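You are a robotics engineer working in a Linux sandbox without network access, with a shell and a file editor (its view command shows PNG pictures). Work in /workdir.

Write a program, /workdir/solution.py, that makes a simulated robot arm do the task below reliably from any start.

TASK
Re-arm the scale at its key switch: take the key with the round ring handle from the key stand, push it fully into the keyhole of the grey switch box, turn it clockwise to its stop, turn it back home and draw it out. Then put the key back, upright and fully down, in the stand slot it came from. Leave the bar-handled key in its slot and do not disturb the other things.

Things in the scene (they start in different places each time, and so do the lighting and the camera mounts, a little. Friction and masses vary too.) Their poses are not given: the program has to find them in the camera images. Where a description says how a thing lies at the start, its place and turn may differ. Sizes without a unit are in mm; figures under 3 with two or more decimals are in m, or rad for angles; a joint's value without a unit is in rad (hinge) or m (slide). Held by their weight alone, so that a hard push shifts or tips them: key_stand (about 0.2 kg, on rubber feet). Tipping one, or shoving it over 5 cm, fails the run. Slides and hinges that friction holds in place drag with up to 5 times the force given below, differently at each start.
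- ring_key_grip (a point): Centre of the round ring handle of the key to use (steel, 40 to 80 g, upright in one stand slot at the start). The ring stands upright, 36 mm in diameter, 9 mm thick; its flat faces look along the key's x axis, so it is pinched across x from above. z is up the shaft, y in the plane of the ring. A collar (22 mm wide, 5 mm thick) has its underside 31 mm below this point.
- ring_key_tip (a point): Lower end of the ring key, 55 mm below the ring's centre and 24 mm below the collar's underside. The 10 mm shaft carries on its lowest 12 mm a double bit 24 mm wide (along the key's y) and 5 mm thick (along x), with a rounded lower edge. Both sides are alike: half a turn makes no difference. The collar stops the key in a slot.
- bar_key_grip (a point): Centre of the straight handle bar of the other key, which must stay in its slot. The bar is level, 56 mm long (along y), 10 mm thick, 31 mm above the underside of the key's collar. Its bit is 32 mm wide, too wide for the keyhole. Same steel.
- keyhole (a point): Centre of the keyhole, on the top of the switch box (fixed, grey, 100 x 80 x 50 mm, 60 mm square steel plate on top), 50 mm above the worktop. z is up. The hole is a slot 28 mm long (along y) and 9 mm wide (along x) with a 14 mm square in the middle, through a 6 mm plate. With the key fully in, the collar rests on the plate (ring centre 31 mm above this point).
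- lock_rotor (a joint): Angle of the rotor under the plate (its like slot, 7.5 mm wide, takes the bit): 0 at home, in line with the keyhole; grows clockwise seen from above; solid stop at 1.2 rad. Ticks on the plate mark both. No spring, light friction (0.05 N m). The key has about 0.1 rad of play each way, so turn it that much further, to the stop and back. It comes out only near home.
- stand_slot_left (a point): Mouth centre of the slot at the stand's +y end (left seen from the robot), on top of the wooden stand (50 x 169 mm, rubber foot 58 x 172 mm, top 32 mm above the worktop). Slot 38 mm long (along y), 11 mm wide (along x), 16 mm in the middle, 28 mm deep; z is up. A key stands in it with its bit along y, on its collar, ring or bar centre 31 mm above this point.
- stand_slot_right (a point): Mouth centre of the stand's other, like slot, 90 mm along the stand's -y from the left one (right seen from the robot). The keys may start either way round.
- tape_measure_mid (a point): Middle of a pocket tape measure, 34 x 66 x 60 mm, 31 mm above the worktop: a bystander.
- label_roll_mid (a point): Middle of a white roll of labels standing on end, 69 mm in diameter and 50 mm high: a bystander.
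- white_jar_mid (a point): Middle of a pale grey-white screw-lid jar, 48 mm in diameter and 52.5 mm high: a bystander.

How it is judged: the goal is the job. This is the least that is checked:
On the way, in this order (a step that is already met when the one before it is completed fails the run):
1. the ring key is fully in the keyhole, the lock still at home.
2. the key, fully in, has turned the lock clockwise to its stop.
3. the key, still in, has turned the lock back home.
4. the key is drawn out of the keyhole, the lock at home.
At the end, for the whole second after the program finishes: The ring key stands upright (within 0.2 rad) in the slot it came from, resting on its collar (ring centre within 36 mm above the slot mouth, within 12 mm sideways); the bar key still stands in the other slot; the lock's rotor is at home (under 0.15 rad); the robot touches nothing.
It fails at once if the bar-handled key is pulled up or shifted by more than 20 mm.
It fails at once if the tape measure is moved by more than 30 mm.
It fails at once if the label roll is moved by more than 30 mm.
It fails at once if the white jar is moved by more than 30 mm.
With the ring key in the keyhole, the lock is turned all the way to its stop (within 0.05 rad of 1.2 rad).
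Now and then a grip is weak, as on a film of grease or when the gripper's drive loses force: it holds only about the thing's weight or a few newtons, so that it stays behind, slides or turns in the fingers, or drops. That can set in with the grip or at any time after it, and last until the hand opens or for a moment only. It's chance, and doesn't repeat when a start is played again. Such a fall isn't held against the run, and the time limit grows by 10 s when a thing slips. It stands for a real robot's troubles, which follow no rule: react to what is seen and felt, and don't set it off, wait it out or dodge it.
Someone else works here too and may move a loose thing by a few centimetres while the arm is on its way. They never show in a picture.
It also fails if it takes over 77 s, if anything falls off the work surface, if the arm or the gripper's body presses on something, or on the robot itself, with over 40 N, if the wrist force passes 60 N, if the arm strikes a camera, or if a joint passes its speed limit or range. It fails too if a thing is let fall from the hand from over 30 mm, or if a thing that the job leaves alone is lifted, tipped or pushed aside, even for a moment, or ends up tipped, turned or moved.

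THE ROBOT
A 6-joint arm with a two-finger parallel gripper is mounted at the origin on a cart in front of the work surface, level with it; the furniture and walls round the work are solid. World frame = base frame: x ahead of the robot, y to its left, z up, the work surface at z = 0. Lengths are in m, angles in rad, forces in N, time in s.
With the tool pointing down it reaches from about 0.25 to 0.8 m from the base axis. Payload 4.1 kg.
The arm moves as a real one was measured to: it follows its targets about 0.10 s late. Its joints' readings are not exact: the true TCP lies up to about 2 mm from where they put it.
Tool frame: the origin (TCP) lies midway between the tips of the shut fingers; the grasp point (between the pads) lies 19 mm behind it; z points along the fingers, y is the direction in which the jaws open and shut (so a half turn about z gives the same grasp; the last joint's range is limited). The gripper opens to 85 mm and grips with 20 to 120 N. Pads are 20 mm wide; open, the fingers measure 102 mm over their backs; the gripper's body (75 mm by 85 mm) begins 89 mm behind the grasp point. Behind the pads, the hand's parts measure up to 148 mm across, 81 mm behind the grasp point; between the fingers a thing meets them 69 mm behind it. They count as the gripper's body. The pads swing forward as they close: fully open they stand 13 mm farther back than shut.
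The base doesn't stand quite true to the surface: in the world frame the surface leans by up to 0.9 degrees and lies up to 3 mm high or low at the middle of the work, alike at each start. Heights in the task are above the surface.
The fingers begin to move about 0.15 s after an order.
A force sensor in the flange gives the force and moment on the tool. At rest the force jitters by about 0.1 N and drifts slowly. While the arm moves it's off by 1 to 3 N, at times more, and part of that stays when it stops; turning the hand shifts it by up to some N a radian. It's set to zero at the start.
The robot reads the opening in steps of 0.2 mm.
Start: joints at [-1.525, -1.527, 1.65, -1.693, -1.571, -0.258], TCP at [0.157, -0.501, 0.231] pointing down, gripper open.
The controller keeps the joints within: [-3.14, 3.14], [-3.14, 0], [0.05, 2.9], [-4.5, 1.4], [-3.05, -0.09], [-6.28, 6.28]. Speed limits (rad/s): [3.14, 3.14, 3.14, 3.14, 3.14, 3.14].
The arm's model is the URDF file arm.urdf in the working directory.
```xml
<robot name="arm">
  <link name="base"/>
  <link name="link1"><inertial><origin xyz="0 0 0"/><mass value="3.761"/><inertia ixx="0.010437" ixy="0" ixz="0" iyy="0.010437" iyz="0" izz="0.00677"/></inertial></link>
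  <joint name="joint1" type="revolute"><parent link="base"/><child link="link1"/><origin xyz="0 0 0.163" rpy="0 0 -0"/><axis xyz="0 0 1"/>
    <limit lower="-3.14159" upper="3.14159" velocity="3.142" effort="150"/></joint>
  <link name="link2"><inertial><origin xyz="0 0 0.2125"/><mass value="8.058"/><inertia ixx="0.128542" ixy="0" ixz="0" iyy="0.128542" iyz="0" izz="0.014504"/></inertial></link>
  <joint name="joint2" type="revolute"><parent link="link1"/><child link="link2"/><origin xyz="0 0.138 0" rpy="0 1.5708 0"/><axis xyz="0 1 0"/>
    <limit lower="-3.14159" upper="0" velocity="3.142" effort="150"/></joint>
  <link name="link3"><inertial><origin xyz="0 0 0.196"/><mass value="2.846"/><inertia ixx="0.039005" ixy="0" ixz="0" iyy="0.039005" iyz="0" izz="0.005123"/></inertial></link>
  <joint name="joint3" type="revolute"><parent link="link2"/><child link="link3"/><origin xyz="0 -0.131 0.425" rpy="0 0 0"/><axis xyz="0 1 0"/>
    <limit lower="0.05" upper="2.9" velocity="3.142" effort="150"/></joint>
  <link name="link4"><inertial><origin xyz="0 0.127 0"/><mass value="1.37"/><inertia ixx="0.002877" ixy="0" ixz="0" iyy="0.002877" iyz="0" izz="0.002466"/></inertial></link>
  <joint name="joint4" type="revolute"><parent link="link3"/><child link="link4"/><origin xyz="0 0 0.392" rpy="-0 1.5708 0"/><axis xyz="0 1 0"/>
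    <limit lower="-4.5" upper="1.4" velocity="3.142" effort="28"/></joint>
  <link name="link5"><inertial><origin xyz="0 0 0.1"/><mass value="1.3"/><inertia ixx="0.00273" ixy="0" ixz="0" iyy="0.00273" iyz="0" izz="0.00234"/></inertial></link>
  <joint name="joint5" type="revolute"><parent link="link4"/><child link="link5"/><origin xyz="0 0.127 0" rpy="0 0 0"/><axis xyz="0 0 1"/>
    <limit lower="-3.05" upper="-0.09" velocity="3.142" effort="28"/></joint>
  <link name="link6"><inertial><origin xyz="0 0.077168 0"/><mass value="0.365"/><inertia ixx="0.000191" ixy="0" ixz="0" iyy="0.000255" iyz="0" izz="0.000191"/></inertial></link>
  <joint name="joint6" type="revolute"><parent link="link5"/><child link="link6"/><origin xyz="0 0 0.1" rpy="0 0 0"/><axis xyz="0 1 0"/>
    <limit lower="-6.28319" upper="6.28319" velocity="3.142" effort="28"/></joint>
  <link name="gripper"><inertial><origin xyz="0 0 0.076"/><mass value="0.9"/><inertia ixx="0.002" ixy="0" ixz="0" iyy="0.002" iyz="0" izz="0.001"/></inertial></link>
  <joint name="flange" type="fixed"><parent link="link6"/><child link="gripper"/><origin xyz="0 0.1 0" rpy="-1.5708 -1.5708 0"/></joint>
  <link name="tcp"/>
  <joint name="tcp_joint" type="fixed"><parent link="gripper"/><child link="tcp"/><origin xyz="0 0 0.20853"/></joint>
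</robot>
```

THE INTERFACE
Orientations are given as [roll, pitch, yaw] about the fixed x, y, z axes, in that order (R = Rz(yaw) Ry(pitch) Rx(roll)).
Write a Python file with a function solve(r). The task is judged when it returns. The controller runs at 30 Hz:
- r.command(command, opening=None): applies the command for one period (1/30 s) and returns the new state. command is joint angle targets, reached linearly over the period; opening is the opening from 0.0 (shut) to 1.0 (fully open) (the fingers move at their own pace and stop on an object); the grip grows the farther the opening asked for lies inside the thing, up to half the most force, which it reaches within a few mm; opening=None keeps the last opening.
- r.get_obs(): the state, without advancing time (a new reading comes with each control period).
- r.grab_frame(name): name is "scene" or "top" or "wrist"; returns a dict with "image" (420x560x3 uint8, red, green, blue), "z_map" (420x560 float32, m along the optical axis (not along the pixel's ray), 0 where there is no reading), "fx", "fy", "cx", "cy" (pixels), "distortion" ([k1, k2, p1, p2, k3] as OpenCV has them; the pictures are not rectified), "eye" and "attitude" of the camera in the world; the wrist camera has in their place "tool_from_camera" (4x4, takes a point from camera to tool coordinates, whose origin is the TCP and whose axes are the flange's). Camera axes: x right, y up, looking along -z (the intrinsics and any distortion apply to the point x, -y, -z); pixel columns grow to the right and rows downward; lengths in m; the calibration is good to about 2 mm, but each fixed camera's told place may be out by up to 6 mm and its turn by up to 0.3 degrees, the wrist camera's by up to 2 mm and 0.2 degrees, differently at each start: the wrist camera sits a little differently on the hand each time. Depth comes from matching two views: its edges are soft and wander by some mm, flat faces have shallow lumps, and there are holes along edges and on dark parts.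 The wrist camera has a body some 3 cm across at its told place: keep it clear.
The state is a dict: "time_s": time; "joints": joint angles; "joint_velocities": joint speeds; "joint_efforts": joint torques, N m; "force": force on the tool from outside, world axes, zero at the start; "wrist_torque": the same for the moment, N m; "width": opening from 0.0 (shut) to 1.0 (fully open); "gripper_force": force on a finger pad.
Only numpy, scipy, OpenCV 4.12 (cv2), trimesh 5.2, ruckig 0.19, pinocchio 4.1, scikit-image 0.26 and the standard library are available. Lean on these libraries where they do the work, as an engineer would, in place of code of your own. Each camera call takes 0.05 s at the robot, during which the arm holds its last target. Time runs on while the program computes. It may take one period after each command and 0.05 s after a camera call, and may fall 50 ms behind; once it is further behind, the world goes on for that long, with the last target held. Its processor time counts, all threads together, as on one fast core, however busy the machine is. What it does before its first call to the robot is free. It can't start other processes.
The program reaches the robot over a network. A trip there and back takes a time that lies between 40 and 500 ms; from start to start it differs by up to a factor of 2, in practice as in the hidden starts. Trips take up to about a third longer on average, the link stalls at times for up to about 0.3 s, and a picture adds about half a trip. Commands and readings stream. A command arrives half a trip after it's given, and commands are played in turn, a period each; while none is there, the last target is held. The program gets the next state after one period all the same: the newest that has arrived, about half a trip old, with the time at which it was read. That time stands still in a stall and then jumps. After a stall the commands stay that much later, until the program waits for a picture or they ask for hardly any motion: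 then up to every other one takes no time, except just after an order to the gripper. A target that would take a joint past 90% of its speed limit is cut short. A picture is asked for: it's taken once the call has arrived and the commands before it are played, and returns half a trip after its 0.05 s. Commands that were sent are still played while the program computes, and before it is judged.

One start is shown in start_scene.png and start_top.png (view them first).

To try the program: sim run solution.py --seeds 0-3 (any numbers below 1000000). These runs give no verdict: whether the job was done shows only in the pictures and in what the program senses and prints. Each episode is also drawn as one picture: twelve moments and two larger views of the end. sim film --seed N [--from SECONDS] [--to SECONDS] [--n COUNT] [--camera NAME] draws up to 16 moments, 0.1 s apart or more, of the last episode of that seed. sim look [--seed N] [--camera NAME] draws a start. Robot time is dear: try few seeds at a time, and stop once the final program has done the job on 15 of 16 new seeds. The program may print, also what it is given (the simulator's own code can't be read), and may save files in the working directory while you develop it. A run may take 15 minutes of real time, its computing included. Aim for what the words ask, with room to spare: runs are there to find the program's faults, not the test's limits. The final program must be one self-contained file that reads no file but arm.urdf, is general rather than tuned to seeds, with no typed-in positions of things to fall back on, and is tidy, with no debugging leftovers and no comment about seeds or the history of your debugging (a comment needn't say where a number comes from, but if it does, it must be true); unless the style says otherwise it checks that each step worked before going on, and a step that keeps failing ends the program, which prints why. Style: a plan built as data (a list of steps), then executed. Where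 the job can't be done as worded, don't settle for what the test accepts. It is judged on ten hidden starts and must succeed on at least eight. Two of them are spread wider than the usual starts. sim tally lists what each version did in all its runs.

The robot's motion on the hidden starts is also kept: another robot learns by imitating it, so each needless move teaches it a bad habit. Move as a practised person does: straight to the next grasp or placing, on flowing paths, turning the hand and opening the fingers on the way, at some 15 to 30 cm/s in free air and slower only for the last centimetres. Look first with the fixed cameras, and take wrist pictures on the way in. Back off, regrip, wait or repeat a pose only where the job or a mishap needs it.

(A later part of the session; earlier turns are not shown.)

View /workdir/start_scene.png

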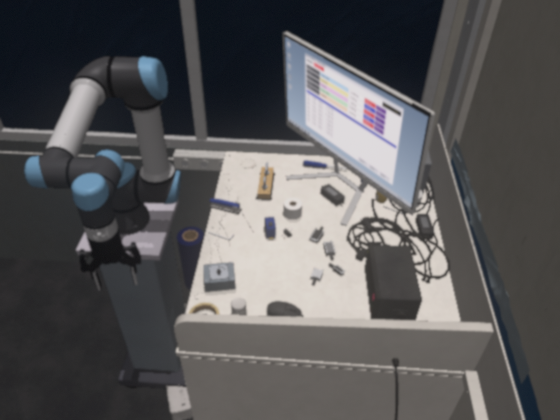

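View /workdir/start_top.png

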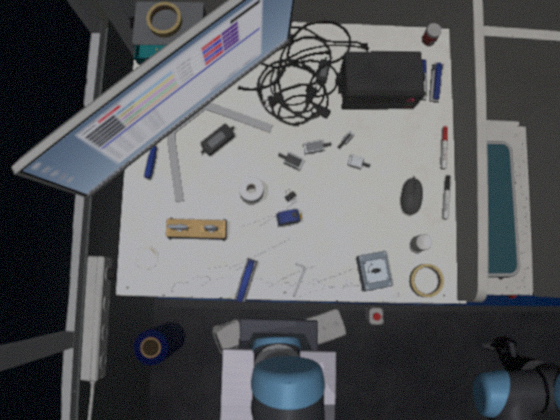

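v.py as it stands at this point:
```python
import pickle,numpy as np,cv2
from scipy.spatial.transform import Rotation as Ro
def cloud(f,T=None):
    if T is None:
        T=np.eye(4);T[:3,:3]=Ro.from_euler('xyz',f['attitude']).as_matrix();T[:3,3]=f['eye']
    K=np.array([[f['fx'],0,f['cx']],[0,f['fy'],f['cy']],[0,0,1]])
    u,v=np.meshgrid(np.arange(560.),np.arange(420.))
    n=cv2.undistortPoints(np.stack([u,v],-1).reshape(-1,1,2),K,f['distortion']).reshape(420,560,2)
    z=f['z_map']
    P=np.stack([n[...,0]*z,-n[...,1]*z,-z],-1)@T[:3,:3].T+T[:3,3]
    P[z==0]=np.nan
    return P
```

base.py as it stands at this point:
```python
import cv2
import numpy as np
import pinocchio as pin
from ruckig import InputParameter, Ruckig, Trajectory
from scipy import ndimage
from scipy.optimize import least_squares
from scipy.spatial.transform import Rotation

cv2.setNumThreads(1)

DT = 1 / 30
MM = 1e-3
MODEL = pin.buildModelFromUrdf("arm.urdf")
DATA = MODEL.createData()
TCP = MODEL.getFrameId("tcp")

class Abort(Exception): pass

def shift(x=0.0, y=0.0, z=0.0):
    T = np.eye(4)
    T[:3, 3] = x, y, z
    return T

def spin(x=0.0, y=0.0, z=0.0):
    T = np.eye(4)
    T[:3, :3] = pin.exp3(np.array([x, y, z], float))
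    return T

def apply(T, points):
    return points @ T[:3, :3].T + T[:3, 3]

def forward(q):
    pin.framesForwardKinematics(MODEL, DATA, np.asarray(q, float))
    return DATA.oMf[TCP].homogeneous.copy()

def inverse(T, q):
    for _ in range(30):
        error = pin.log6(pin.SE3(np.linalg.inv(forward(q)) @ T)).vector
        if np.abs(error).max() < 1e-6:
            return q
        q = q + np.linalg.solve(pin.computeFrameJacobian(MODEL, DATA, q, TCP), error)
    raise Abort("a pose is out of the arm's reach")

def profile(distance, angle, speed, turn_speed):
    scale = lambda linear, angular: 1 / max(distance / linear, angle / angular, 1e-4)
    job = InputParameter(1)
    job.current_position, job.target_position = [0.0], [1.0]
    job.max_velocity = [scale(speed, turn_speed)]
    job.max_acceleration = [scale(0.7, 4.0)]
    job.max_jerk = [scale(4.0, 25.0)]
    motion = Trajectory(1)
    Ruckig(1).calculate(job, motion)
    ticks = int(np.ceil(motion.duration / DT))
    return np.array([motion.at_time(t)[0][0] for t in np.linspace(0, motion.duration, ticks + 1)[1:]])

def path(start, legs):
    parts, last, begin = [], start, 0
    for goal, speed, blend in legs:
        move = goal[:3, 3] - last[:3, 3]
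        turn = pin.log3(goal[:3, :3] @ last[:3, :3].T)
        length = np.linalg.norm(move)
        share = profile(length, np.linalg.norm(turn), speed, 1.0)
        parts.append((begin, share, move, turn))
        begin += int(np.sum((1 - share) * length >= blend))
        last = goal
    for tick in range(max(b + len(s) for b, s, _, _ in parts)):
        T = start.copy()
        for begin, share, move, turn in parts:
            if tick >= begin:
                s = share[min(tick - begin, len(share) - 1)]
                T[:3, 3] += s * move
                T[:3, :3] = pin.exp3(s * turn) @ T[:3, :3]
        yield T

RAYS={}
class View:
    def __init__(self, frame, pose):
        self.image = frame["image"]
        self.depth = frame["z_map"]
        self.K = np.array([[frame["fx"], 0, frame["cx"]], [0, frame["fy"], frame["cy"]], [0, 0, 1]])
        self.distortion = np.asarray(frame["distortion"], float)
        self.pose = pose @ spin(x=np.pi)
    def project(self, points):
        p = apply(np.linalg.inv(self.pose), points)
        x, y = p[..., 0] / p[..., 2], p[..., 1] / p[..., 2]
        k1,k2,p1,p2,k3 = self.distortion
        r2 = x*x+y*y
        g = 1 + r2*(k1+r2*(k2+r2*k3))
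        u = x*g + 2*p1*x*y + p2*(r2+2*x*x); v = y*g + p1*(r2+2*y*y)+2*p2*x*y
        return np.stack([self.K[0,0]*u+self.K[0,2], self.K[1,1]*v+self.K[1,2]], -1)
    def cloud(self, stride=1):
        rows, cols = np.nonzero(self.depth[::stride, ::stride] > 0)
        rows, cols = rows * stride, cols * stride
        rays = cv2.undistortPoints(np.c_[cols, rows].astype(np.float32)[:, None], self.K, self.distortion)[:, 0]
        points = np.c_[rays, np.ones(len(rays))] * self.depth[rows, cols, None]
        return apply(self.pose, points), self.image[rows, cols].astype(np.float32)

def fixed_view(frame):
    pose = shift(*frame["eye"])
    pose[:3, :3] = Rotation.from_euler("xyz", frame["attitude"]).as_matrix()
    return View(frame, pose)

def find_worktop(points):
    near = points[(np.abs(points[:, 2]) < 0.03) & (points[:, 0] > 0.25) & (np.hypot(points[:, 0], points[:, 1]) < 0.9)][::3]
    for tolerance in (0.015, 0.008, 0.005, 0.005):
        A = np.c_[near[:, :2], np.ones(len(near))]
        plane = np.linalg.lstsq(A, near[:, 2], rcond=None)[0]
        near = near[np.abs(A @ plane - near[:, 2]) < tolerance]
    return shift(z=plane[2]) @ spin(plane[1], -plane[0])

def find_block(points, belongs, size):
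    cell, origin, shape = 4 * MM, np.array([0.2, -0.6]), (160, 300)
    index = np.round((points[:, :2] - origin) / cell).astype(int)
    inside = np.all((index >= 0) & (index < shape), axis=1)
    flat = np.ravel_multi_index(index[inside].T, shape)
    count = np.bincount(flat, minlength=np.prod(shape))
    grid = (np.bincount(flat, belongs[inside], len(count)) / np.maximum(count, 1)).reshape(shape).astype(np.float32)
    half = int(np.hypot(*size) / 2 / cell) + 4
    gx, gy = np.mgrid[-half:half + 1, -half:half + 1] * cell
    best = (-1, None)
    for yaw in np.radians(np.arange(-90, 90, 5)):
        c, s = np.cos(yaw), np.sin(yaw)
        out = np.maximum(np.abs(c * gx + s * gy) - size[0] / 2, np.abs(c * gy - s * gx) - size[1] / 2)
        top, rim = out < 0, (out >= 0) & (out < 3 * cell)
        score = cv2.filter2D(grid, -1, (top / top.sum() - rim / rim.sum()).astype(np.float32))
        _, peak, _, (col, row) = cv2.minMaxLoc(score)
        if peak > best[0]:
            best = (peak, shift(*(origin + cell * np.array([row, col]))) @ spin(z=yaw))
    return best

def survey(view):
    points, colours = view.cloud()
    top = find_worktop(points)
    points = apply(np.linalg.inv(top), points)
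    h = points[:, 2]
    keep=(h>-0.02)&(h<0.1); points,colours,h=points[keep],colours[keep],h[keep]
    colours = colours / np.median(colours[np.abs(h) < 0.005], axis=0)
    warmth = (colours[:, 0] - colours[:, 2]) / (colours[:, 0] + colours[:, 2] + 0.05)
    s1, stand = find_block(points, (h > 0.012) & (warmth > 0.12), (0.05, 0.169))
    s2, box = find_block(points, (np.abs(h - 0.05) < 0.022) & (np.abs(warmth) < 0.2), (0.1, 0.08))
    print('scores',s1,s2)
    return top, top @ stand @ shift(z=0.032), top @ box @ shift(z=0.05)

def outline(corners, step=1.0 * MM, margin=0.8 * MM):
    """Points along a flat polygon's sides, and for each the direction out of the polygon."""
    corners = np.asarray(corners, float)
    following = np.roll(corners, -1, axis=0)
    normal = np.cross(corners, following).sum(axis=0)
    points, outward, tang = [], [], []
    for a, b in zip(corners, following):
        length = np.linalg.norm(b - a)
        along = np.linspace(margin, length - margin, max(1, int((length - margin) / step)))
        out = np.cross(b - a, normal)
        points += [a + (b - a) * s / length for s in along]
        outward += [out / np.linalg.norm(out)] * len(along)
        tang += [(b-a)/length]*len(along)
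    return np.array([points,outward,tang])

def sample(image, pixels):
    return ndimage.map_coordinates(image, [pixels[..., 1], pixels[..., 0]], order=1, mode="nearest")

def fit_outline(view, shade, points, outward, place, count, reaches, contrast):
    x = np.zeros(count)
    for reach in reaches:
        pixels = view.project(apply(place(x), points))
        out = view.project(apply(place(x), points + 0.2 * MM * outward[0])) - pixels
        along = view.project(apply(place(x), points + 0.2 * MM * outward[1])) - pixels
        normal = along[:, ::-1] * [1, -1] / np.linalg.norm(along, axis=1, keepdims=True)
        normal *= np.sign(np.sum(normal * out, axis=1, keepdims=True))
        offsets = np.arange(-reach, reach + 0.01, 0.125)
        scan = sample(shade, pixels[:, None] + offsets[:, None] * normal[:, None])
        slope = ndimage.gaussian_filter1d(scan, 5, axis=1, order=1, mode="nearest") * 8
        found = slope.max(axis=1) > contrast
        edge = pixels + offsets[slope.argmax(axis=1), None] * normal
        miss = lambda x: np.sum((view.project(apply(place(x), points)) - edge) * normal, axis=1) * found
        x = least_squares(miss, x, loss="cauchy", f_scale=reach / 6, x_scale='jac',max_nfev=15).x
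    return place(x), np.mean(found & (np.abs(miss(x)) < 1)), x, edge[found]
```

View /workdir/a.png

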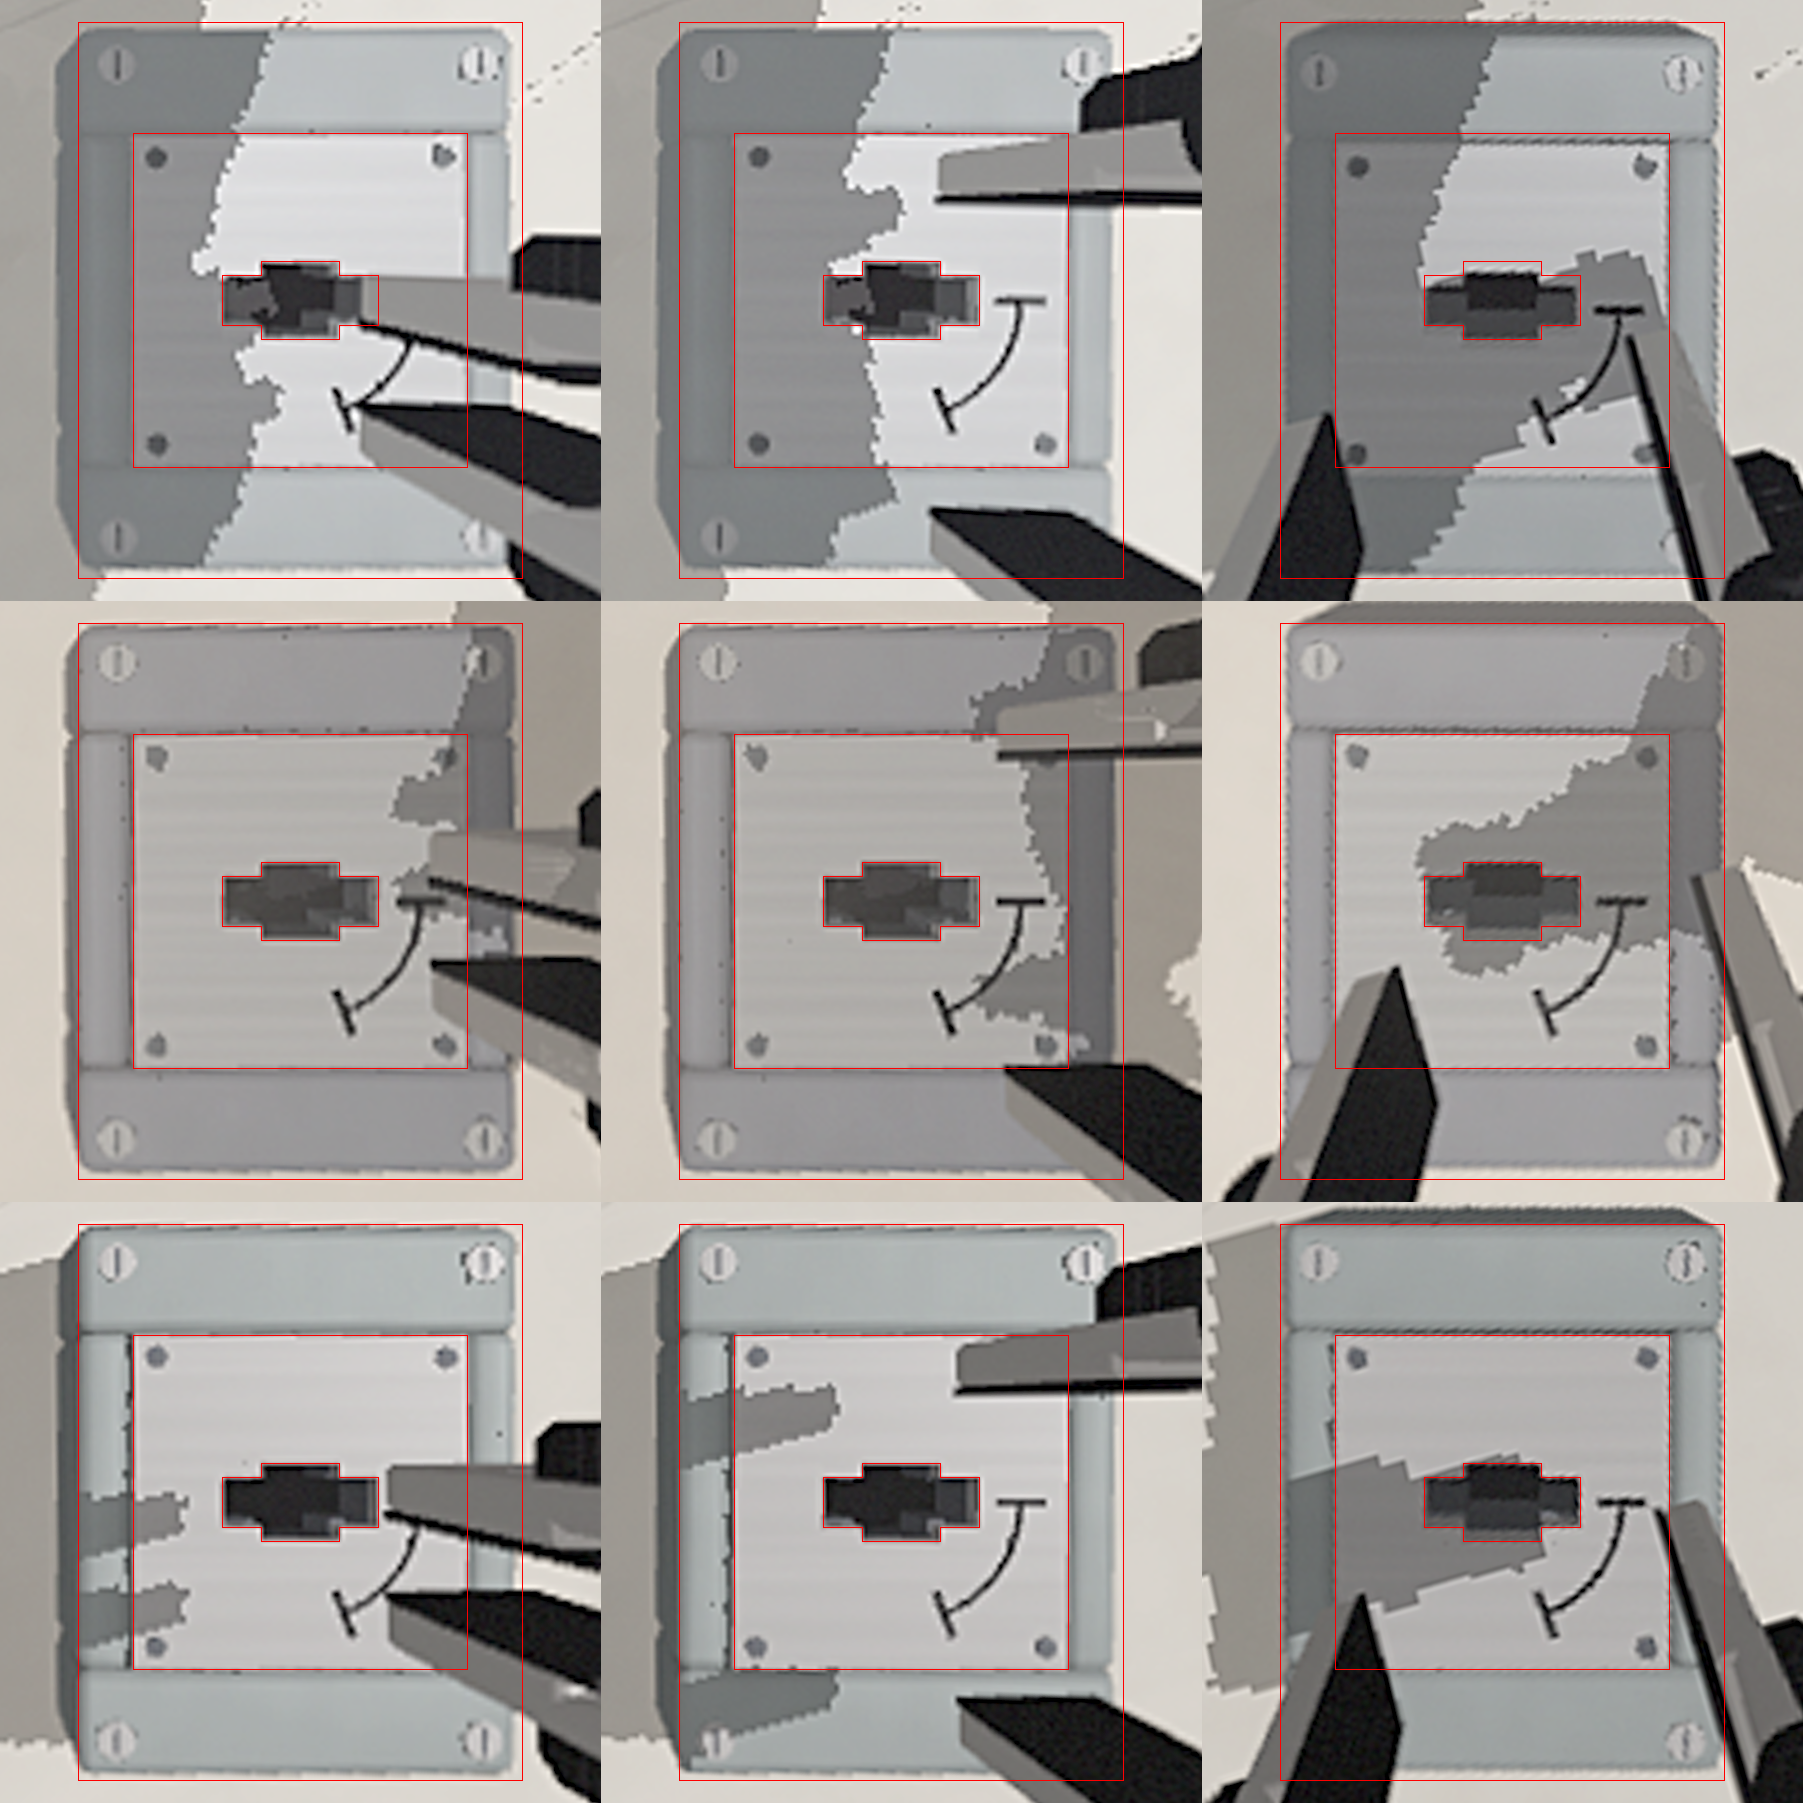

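```bash
cd /workdir; python3 - <<'E'
s=open('base.py').read()
s=s[:s.index("def outline(")]
s+='''
def edges(sides, step=1.0 * MM):
    """Samples (point, outward direction, tangent) along straight sides given as (from, to, outward)."""
    rows = []
    for a, b, out in np.asarray(sides, float):
        length = np.linalg.norm(b - a)
        for s in np.linspace(0.8 * MM, length - 0.8 * MM, max(1, int(length / step) - 1)):
            rows.append((a + (b - a) * s / length, out / np.linalg.norm(out), (b - a) / length))
    return np.array(rows)

def polygon_sides(corners):
    a = np.c_[corners, np.zeros(len(corners))]
    b = np.roll(a, -1, axis=0)
    return np.stack([a, b, np.cross(b - a, [0, 0, 1])], axis=1)

def rectangle(width, length):
    return np.array([[1, 1], [-1, 1], [-1, -1], [1, -1]]) * [width / 2, length / 2]

def cross_slot(width, length, square):
    half = np.array([[width, -length], [width, -square], [square, -square], [square, square], [width, square], [width, length]]) / 2
    return np.r_[half, -half]

def sample(image, pixels):
    return ndimage.map_coordinates(image, [pixels[..., 1], pixels[..., 0]], order=1, mode="nearest")

def fit_edges(view, shade, model, place, reaches, contrast):
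    points, outward, tangent = model.transpose(1, 0, 2)
    x = np.zeros(3)
    for reach in reaches:
        pixels, out, along = view.project(apply(place(x), np.array([points, points + 0.2 * MM * outward, points + 0.2 * MM * tangent])))
        normal = (along - pixels)[:, ::-1] * [1, -1]
        normal *= np.sign(np.sum(normal * (out - pixels), axis=1, keepdims=True)) / np.linalg.norm(normal, axis=1, keepdims=True)
        offsets = np.arange(-reach, reach + 0.01, 0.125)
        scan = sample(shade, pixels[:, None] + offsets[:, None] * normal[:, None])
        slope = ndimage.gaussian_filter1d(scan, 5, axis=1, order=1, mode="nearest") * 8
        found = slope.max(axis=1) > contrast
        edge = pixels + offsets[slope.argmax(axis=1), None] * normal
        def miss(x):
            return np.sum((view.project(apply(place(x), points)) - edge) * normal, axis=1) * found
        x = least_squares(miss, x, loss="cauchy", f_scale=reach / 5, max_nfev=15).x
    return place(x), found & (np.abs(miss(x)) < 1)

def slide_on(pose):
    return lambda x: pose @ shift(x[0] * MM, x[1] * MM) @ spin(z=x[2] * 0.02)

def find_mount(frame):
    view = View(frame, frame["tool_from_camera"])
    sides = []
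    for s in (-1, 1):
        h, face, back, tip, heel = 9.75, 42.5 * s, 44 * s, -13, -73.9
        sides += [([h, face, tip], [-h, face, tip], [0, 0, 1]), ([-h, face, tip-3], [-h, face, tip - 45], [-1, 0, 0]),
                  ([h, back, tip-3], [h, back, heel+3], [1, 0, 0]), ([h, back, heel], [0, back, heel], [0, 0, -1])]
    error, good = fit_edges(view, view.image.mean(axis=2), edges(np.array(sides) * MM), lambda x: shift(*x * MM), (9, 4, 3), 5)
    print('mount',error[:3,3]*1e3,good.mean())
    return np.linalg.inv(error) @ frame["tool_from_camera"]

def key_distance(points):
    x, y, z = np.moveaxis(points / MM, -1, 0)
    def solid(*gaps):
        gaps = np.array(gaps)
        return np.linalg.norm(np.maximum(gaps, 0), axis=0) + np.minimum(gaps.max(axis=0), 0)
    radius = np.hypot(x, y)
    ring = np.hypot(np.hypot(y, z) - 13.5, x) - 4.5
    shaft = solid(radius - 5, np.abs(z + 35) - 20)
    collar = solid(radius - 11, np.abs(z + 28.5) - 2.5)
    bit = solid(np.abs(x) - 2.5, np.abs(y) - 12, np.abs(z + 49) - 6)
    return np.min([ring, shaft, collar, bit], axis=0) * MM

def find_keyhole(view, B):
    P=apply(np.linalg.inv(B),view.cloud(2)[0])
    P=P[(abs(P[:,:2])<.028).all(1)&(abs(P[:,2])<.018)];B=B@shift(z=np.median(P[:,2]))
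    grey=view.image.mean(2)
    g=np.mgrid[-70:71,-70:71]*.0005;G=np.stack([g[0],g[1],0*g[0]],-1);R=sample(np.log(grey+10),view.project(apply(B,G))).astype('f4')
    a,b=abs(g[:,34:-34,34:-34]);k=(((a<.0045)&(b<.014))|((a<.007)&(b<.007))).astype('f4')
    _,_,loc,_=cv2.minMaxLoc(cv2.matchTemplate(R,k,cv2.TM_CCOEFF_NORMED));B=B@shift((loc[1]-34)*.0005,(loc[0]-34)*.0005)
    m1=edges(polygon_sides(cross_slot(.009,.028,.014)),.0007);m2=edges(polygon_sides(rectangle(.06,.06)[::-1]),.003)
    T,good=fit_edges(view,grey,np.r_[m1,m2],slide_on(B),(5,3,2),3)
    print('keyhole',T[:3,3],good[:len(m1)].mean(),good[len(m1):].mean())
    return T
'''
open('base.py','w').write(s)
E
cat > rec.py <<'E'

import pickle as _pk, traceback as _tb
_solve = solve
class _Rec:
    def __init__(s,r): s.r=r; s.log=[]; s.pics=[]; s.q=None; s.op=None
    def command(s,q,opening=None):
        o=s.r.command(q,opening); s.q=np.array(q); s.op=opening if opening is not None else s.op; s.log.append((s.q,s.op,o)); return o
    def get_obs(s): return s.r.get_obs()
    def grab_frame(s,n):
        f=s.r.grab_frame(n); s.pics.append((n,f,s.r.get_obs(),s.q)); return f
def solve(r):
    R=_Rec(r)
    try: _solve(R)
    except Exception: print(_tb.format_exc())
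    e=[f for n,f,_,_ in R.pics if n=='top'][0]['eye']
    n=f"d/r_{e[0]*1e5:.0f}.pkl"; print(n); _pk.dump({'log':R.log,'pics':R.pics},open(n,'wb'))
E
(cat base.py; cat <<'E'
def solve(r):
    f=r.grab_frame('top'); top,stand,box=survey(fixed_view(f)); mount=find_mount(r.grab_frame('wrist'))
    st={'q':np.array(r.get_obs()['joints'])}
    DOWN=spin(z=-np.pi/2)@spin(x=np.pi); G=DOWN@shift(z=.019)
    def go(legs,op=None,lim=None,tl=None):
        o0=r.get_obs()
        for P in path(forward(st['q']),legs):
            st['q']=inverse(P,st['q']); o=r.command(st['q'],op)
            if lim and np.linalg.norm(o['force']-o0['force'])>lim: print('stop',o['time_s'],o['force']-o0['force']);return True
    def wait(n,op=None):
        for _ in range(n): r.command(st['q'],op)
    def pic():
        wait(3); f=r.grab_frame('wrist'); return View(f,forward(r.get_obs()['joints'])@mount)
    go([(stand@shift(y=.02,z=.08)@DOWN,.28,0)],.5); v=pic()
    P=apply(np.linalg.inv(stand),v.cloud()[0]);P=P[(abs(P[:,0])<.02)&(abs(P[:,1])<.08)&(P[:,2]<.065)]
    z=np.median(P[:,2]);hi=P[P[:,2]>z+.042];c=np.r_[np.median(hi,0)[:2],z+.031]
    Q=P[(np.linalg.norm(P-c,axis=1)<.024)&(P[:,2]>z+.028)]-c
    x=least_squares(lambda x:key_distance(apply(np.linalg.inv(slide_on(np.eye(4))(x)),Q))/MM,np.zeros(3),loss='cauchy').x
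    key=slide_on(stand@shift(*c))(x); print('key',c,x,len(Q))
    go([(key@G,.1,0)]);wait(25,0.);print('width',r.get_obs()['width']*85,r.get_obs()['gripper_force'])
    go([(key@shift(z=.087)@G,.15,.04),(box@shift(y=.025,z=.1)@G,.28,0)]); v=pic()
    K=find_keyhole(v,box)
    go([(K@shift(z=.059)@G,.1,0)]);wait(5);pic()
    if go([(K@shift(z=.034)@G,.012,0)],lim=8): wait(10);pic();return
    wait(5);go([(K@shift(z=.027)@G,.003,0)],lim=5);wait(15)
    h=(np.linalg.inv(K)@forward(st['q'])@np.linalg.inv(G))[2,3];print('seat',h,r.get_obs()['force']);pic();h+=.001
    go([(K@shift(z=h)@G,.01,0)]);wait(8)
    go([(K@shift(z=h)@spin(z=-1.2)@G,.1,0)],lim=30);wait(5)
    t0=r.get_obs()['wrist_torque'][2]
    for a in np.arange(1.2,1.45,.004):
        st['q']=inverse(K@shift(z=h)@spin(z=-a)@G,st['q']);o=r.command(st['q'])
        if abs(o['wrist_torque'][2]-t0)>.4:break
    print('stop',a);wait(10);pic()
    go([(K@shift(z=h)@G,.1,0)],lim=30);wait(5)
    t0=r.get_obs()['wrist_torque'][2]
    for a in np.arange(0,.22,.004):
        st['q']=inverse(K@shift(z=h)@spin(z=a)@G,st['q']);o=r.command(st['q'])
        if abs(o['wrist_torque'][2]-t0)>.3:break
    print('home',a);wait(10)
    go([(K@shift(z=h)@G,.1,0)]);wait(5)
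    go([(K@shift(z=.1)@G,.05,.02),(key@shift(z=.087)@G,.28,0)],lim=25);pic()
    go([(key@shift(z=.03)@G,.1,0)]);pic();go([(key@shift(z=.002)@G,.02,0)],lim=8);go([(key@shift(z=-.003)@G,.003,0)],lim=4)
    wait(15,.5);go([(key@shift(z=.07)@G,.15,0)]);pic()
E
cat rec.py) > probe.py; sim run probe.py --seeds 0-2
```

```text
seed 0: ran (35.38 s, 0.22 s of it while the program computed)
  peaks (forces smoothed over 0.04 s; joint_speed as a share of its limit): {'wrist_N': 18.29, 'joint_speed': 0.32}
  printed:
    scores 0.7121190428733826 0.8838661313056946
    mount [-0.96346221 -0.97056449 -1.27010033] 0.9875
    key [-0.00148365 -0.04482344  0.03342007] [ 1.34757963 -1.50262311  5.55910252] 598
    width 6.2057962529274 61.01404666900635
    keyhole [ 0.40898757 -0.16594057  0.05541776] 0.9230769230769231 0.9736842105263158
    stop 14.2667 [-1.44619223  0.58393758  5.94671239]
    seat 0.030798518381914716 [ 0.15555011  0.44616858 12.44602818]
    stop 1.4120000000000001
    home 0.216
    stop 32.2667 [-1.6392902  -0.73204569  4.01301718]
    d/r_37746.pkl
seed 1: ran (33.69 s, 0.2 s of it while the program computed)
  peaks (forces smoothed over 0.04 s; joint_speed as a share of its limit): {'wrist_N': 9.22, 'joint_speed': 0.32}
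  printed:
    scores 0.7485385537147522 0.8505933284759521
    mount [-0.67822118 -2.92530684 -0.92986009] 0.9958333333333333
    key [0.00810966 0.03381011 0.02977855] [ 0.95444552  3.14968062 -1.8833505 ] 524
    width 6.2057962529274 61.35184049606323
    keyhole [ 0.56056315 -0.12906212  0.05093594] 1.0 1.0
    stop 13.5833 [-1.12010405  0.15005765  5.47060371]
    seat 0.03109702972591286 [-1.94454385  1.68982383  9.47893039]
    stop 1.4040000000000001
    home 0.192
    stop 30.7417 [-1.05585237  0.23394789  4.20300626]
    d/r_37719.pkl
seed 2: ran (34.46 s, 0.25 s of it while the program computed)
  peaks (forces smoothed over 0.04 s; joint_speed as a share of its limit): {'wrist_N': 15.56, 'joint_speed': 0.34}
  printed:
    scores 0.6962817907333374 0.8065788745880127
    mount [-1.20990345 -1.31220024 -0.2160909 ] 0.9833333333333333
    key [ 0.0010401  -0.04955038  0.03285664] [ 0.73818333  1.03855202 -0.49639277] 606
    width 6.419789227166277 61.49817109107971
    keyhole [ 0.44893191 -0.14727696  0.05170569] 0.9807692307692307 0.9868421052631579
    stop 14.0833 [-0.32068565  0.78121252  5.4371412 ]
    seat 0.030798517902737497 [-1.64146123  0.55624129  9.77348316]
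    stop 1.4000000000000001
    home 0.188
    stop 31.3583 [-0.70647949 -0.53702617  4.35314431]
    d/r_36379.pkl
seed 0 drawn, picture: /workdir/pics/film_14_0.png
seed 1 drawn, picture: /workdir/pics/film_14_1.png
seed 2 drawn, picture: /workdir/pics/film_14_2.png
3 run
```

```bash
cd /workdir; python3 -c "import matplotlib" ; for p in 37746:0 37719:1 36379:2; do mv d/r_${p%:*}.pkl d/e${p#*:}.pkl; done
cat > plot.py <<'E'
from base import *
import pickle,sys
def plot(name,t0=0,t1=99):
    L=[l for l in pickle.load(open(name,'rb'))['log'] if t0<=l[2]['time_s']<=t1];t=np.array([l[2]['time_s'] for l in L]);W=1800
    C=np.array([forward(l[0]) for l in L]);M=np.array([forward(l[2]['joints']) for l in L]);yaw=lambda T:np.arctan2(T[:,0,0],-T[:,1,0])
    S=[('z mm',np.c_[C[:,2,3],M[:,2,3]]*1e3),('yaw',np.c_[yaw(C),yaw(M)]),('F',np.array([l[2]['force'] for l in L])),('Tz',np.array([l[2]['wrist_torque'][2:] for l in L])),('w',np.array([[min(l[2]['width']*85,14),l[2]['gripper_force']/10] for l in L]))]
    out=[]
    for n,Y in S:
        im=np.full((170,W,3),255,'u1');lo,hi=Y.min(),Y.max()+1e-9;X=lambda s:(s-t[0])/(t[-1]-t[0])*(W-1)
        for s in range(int(t[0])+1,int(t[-1])+1):cv2.line(im,(int(X(s)),0),(int(X(s)),170),(225,)*3);cv2.putText(im,str(s),(int(X(s)),165),0,.4,(0,0,0))
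        for k in range(Y.shape[1]):cv2.polylines(im,[np.c_[X(t),160-(Y[:,k]-lo)/(hi-lo)*150].astype('i4')],False,[(0,0,255),(0,150,0),(255,0,0)][k])
        cv2.putText(im,f'{n} {lo:.2f}..{hi:.2f}',(5,15),0,.55,(0,0,0));im[-1]=0;out.append(im)
    return np.vstack(out)
if __name__=='__main__': cv2.imwrite('b.png',np.vstack([plot(n,float(sys.argv[1]),float(sys.argv[2])) for n in sys.argv[3:]]))
E
python3 plot.py 4 40 d/e0.pkl d/e2.pkl
cat > t7.py <<'E'
from base import *
from v import cloud
import pickle
rows=[]
for i in range(3):
    p=pickle.load(open(f'd/e{i}.pkl','rb'))['pics'];m=find_mount(p[1][1])
    cr=lambda a:cv2.resize(a[140:300,190:300],None,fx=3.5,fy=3.5,interpolation=cv2.INTER_CUBIC)
    c=lambda z,a,b:cv2.applyColorMap(np.clip(np.nan_to_num((z-a)/(b-a))*255,0,255).astype('uint8'),cv2.COLORMAP_TURBO)
    rows.append(np.hstack([cr(p[3][1]['image'][...,::-1]),cr(c(cloud(p[3][1],m)[...,2],-.05,.09))]+[cr(p[k][1]['image'][...,::-1]) for k in(4,6,7)]))
cv2.imwrite('a.png',np.vstack(rows))
E
python3 t7.py
```

View /workdir/a.png

View /workdir/b.png

```text
mount [-0.96346221 -0.97056449 -1.27010033] 0.9875
mount [-0.67822118 -2.92530684 -0.92986009] 0.9958333333333333
mount [-1.20990345 -1.31220024 -0.2160909 ] 0.9833333333333333
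Traceback (most recent call last):
  File "<string>", line 1, in <module>
    import matplotlib
ModuleNotFoundError: No module named 'matplotlib'
```

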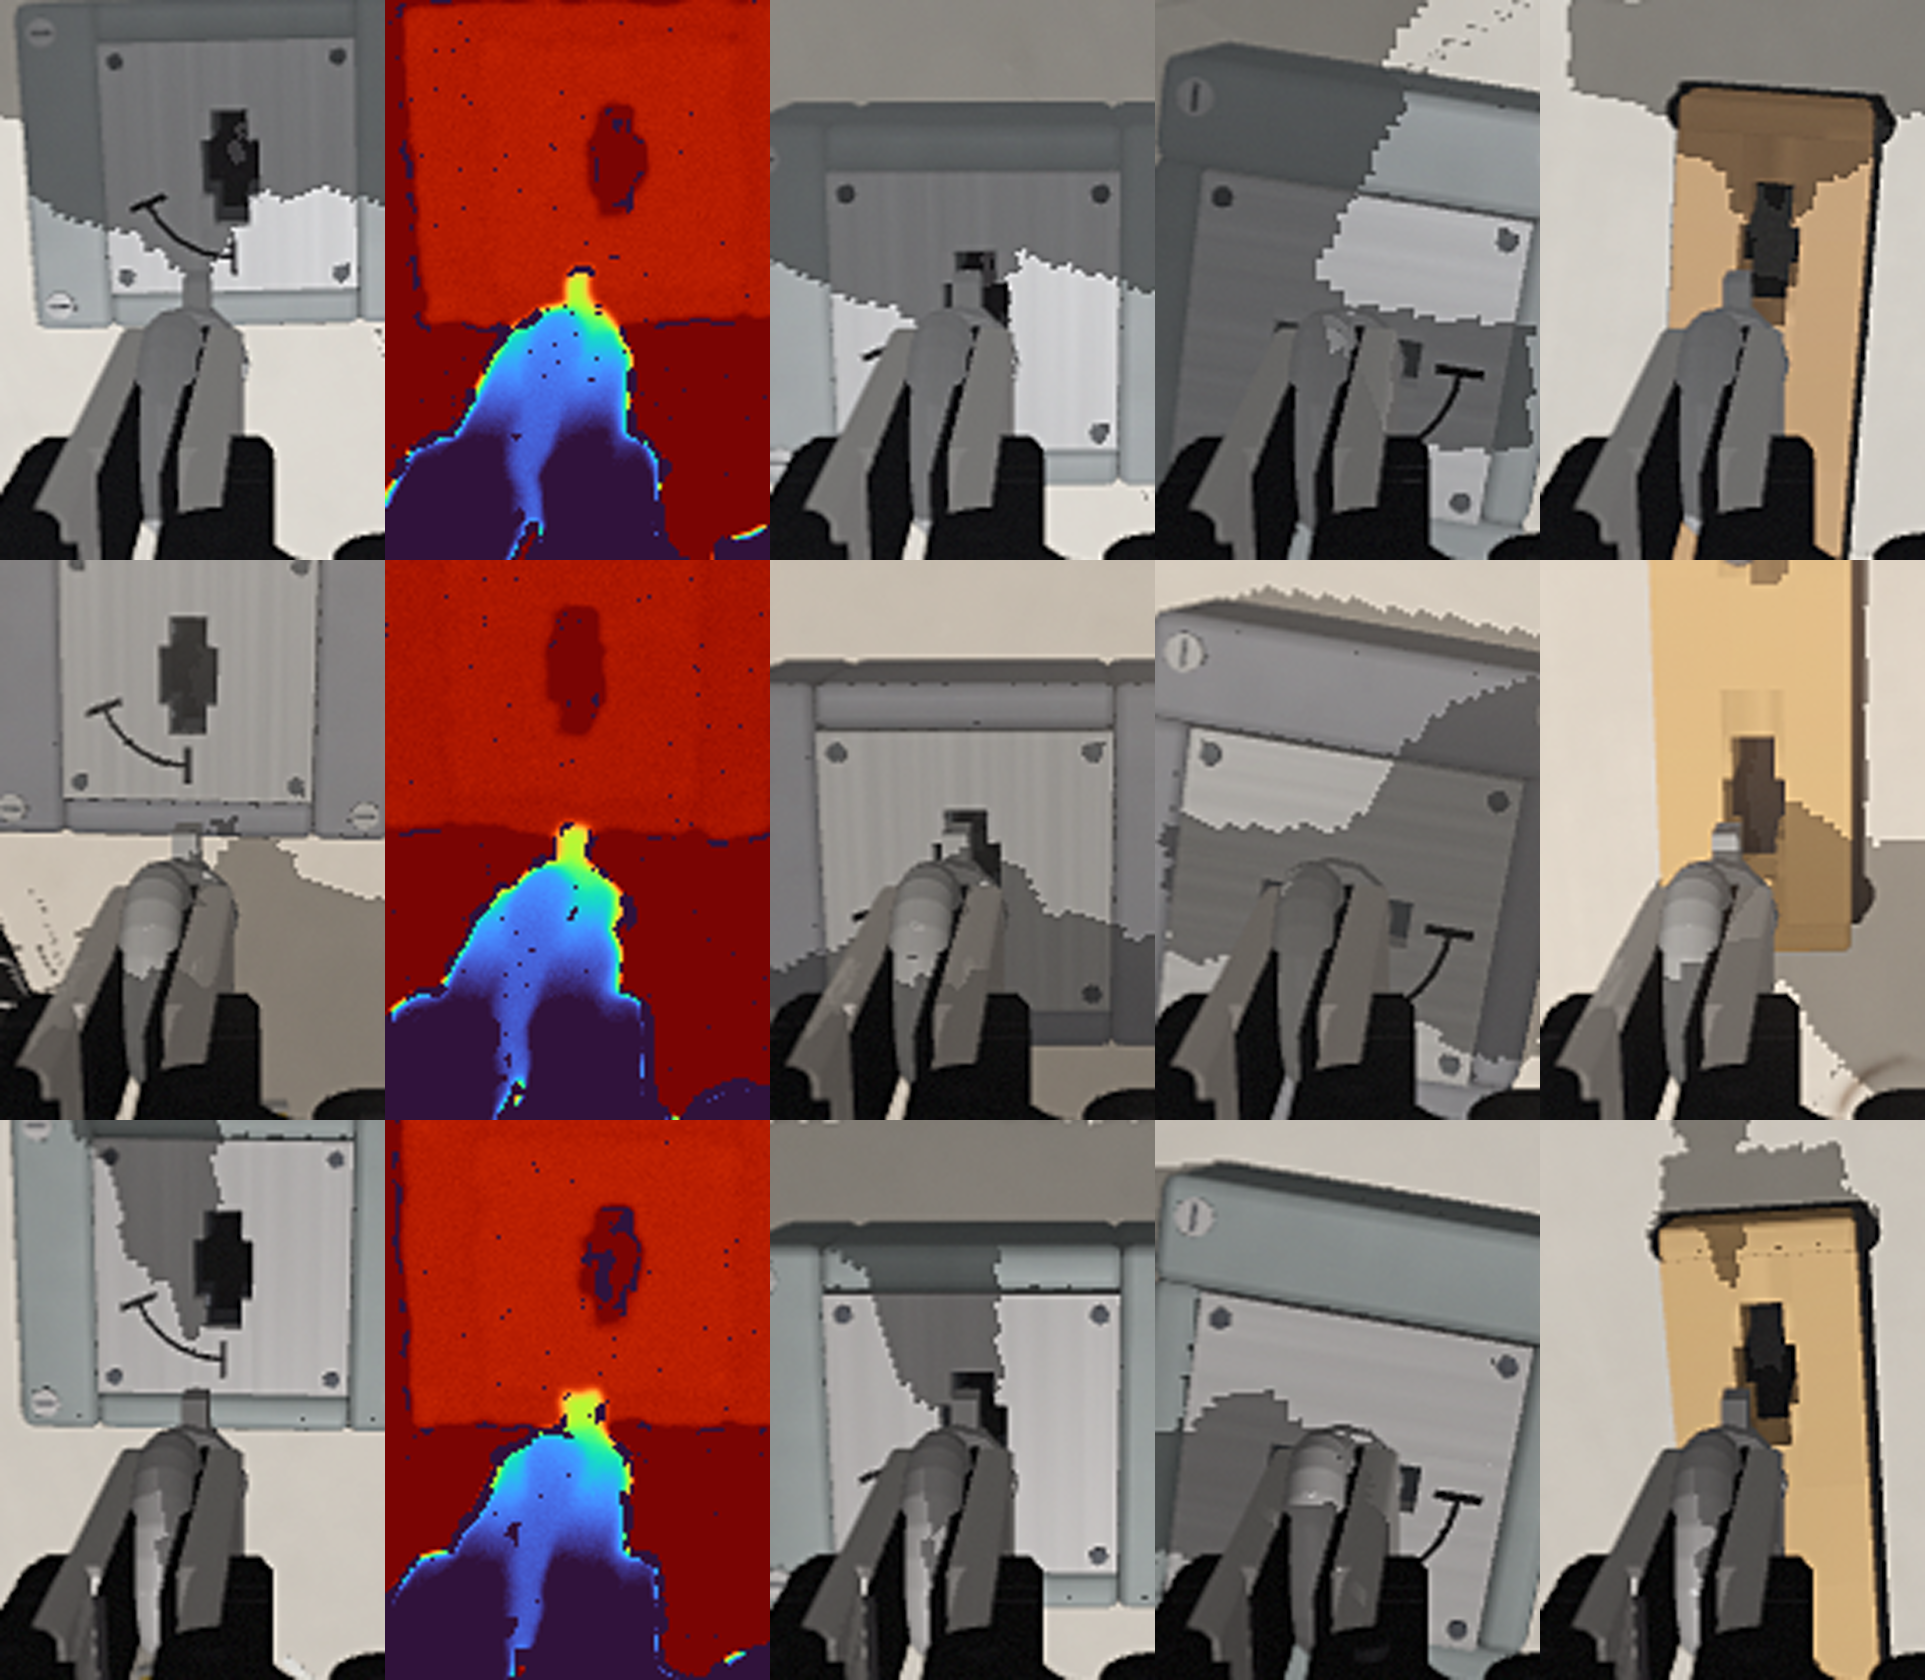

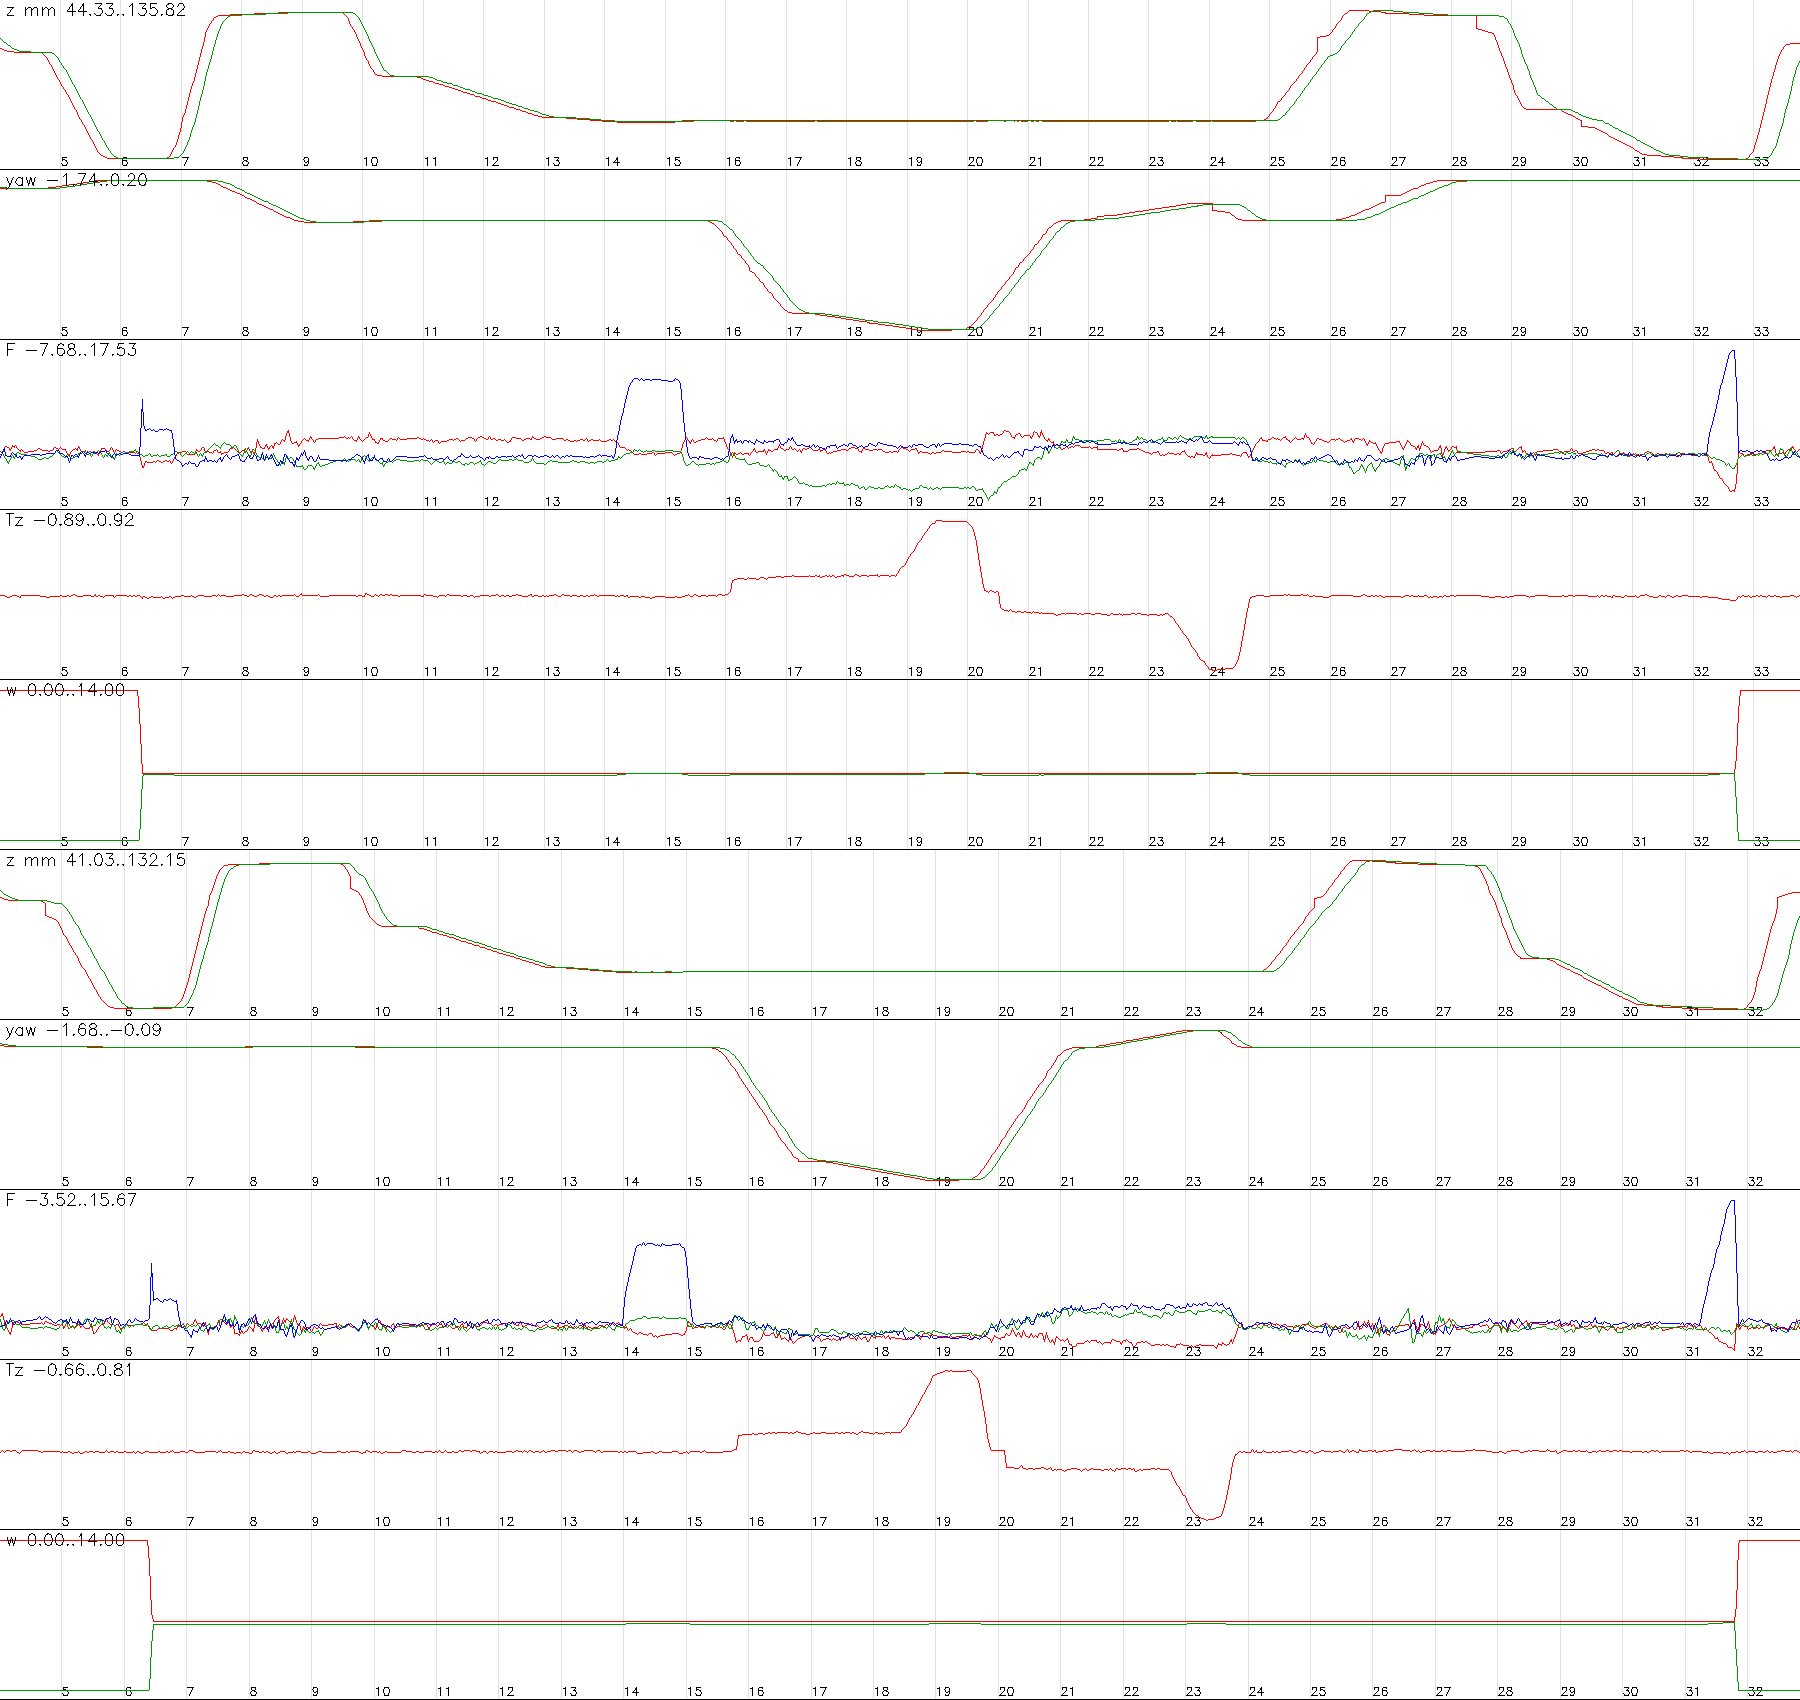

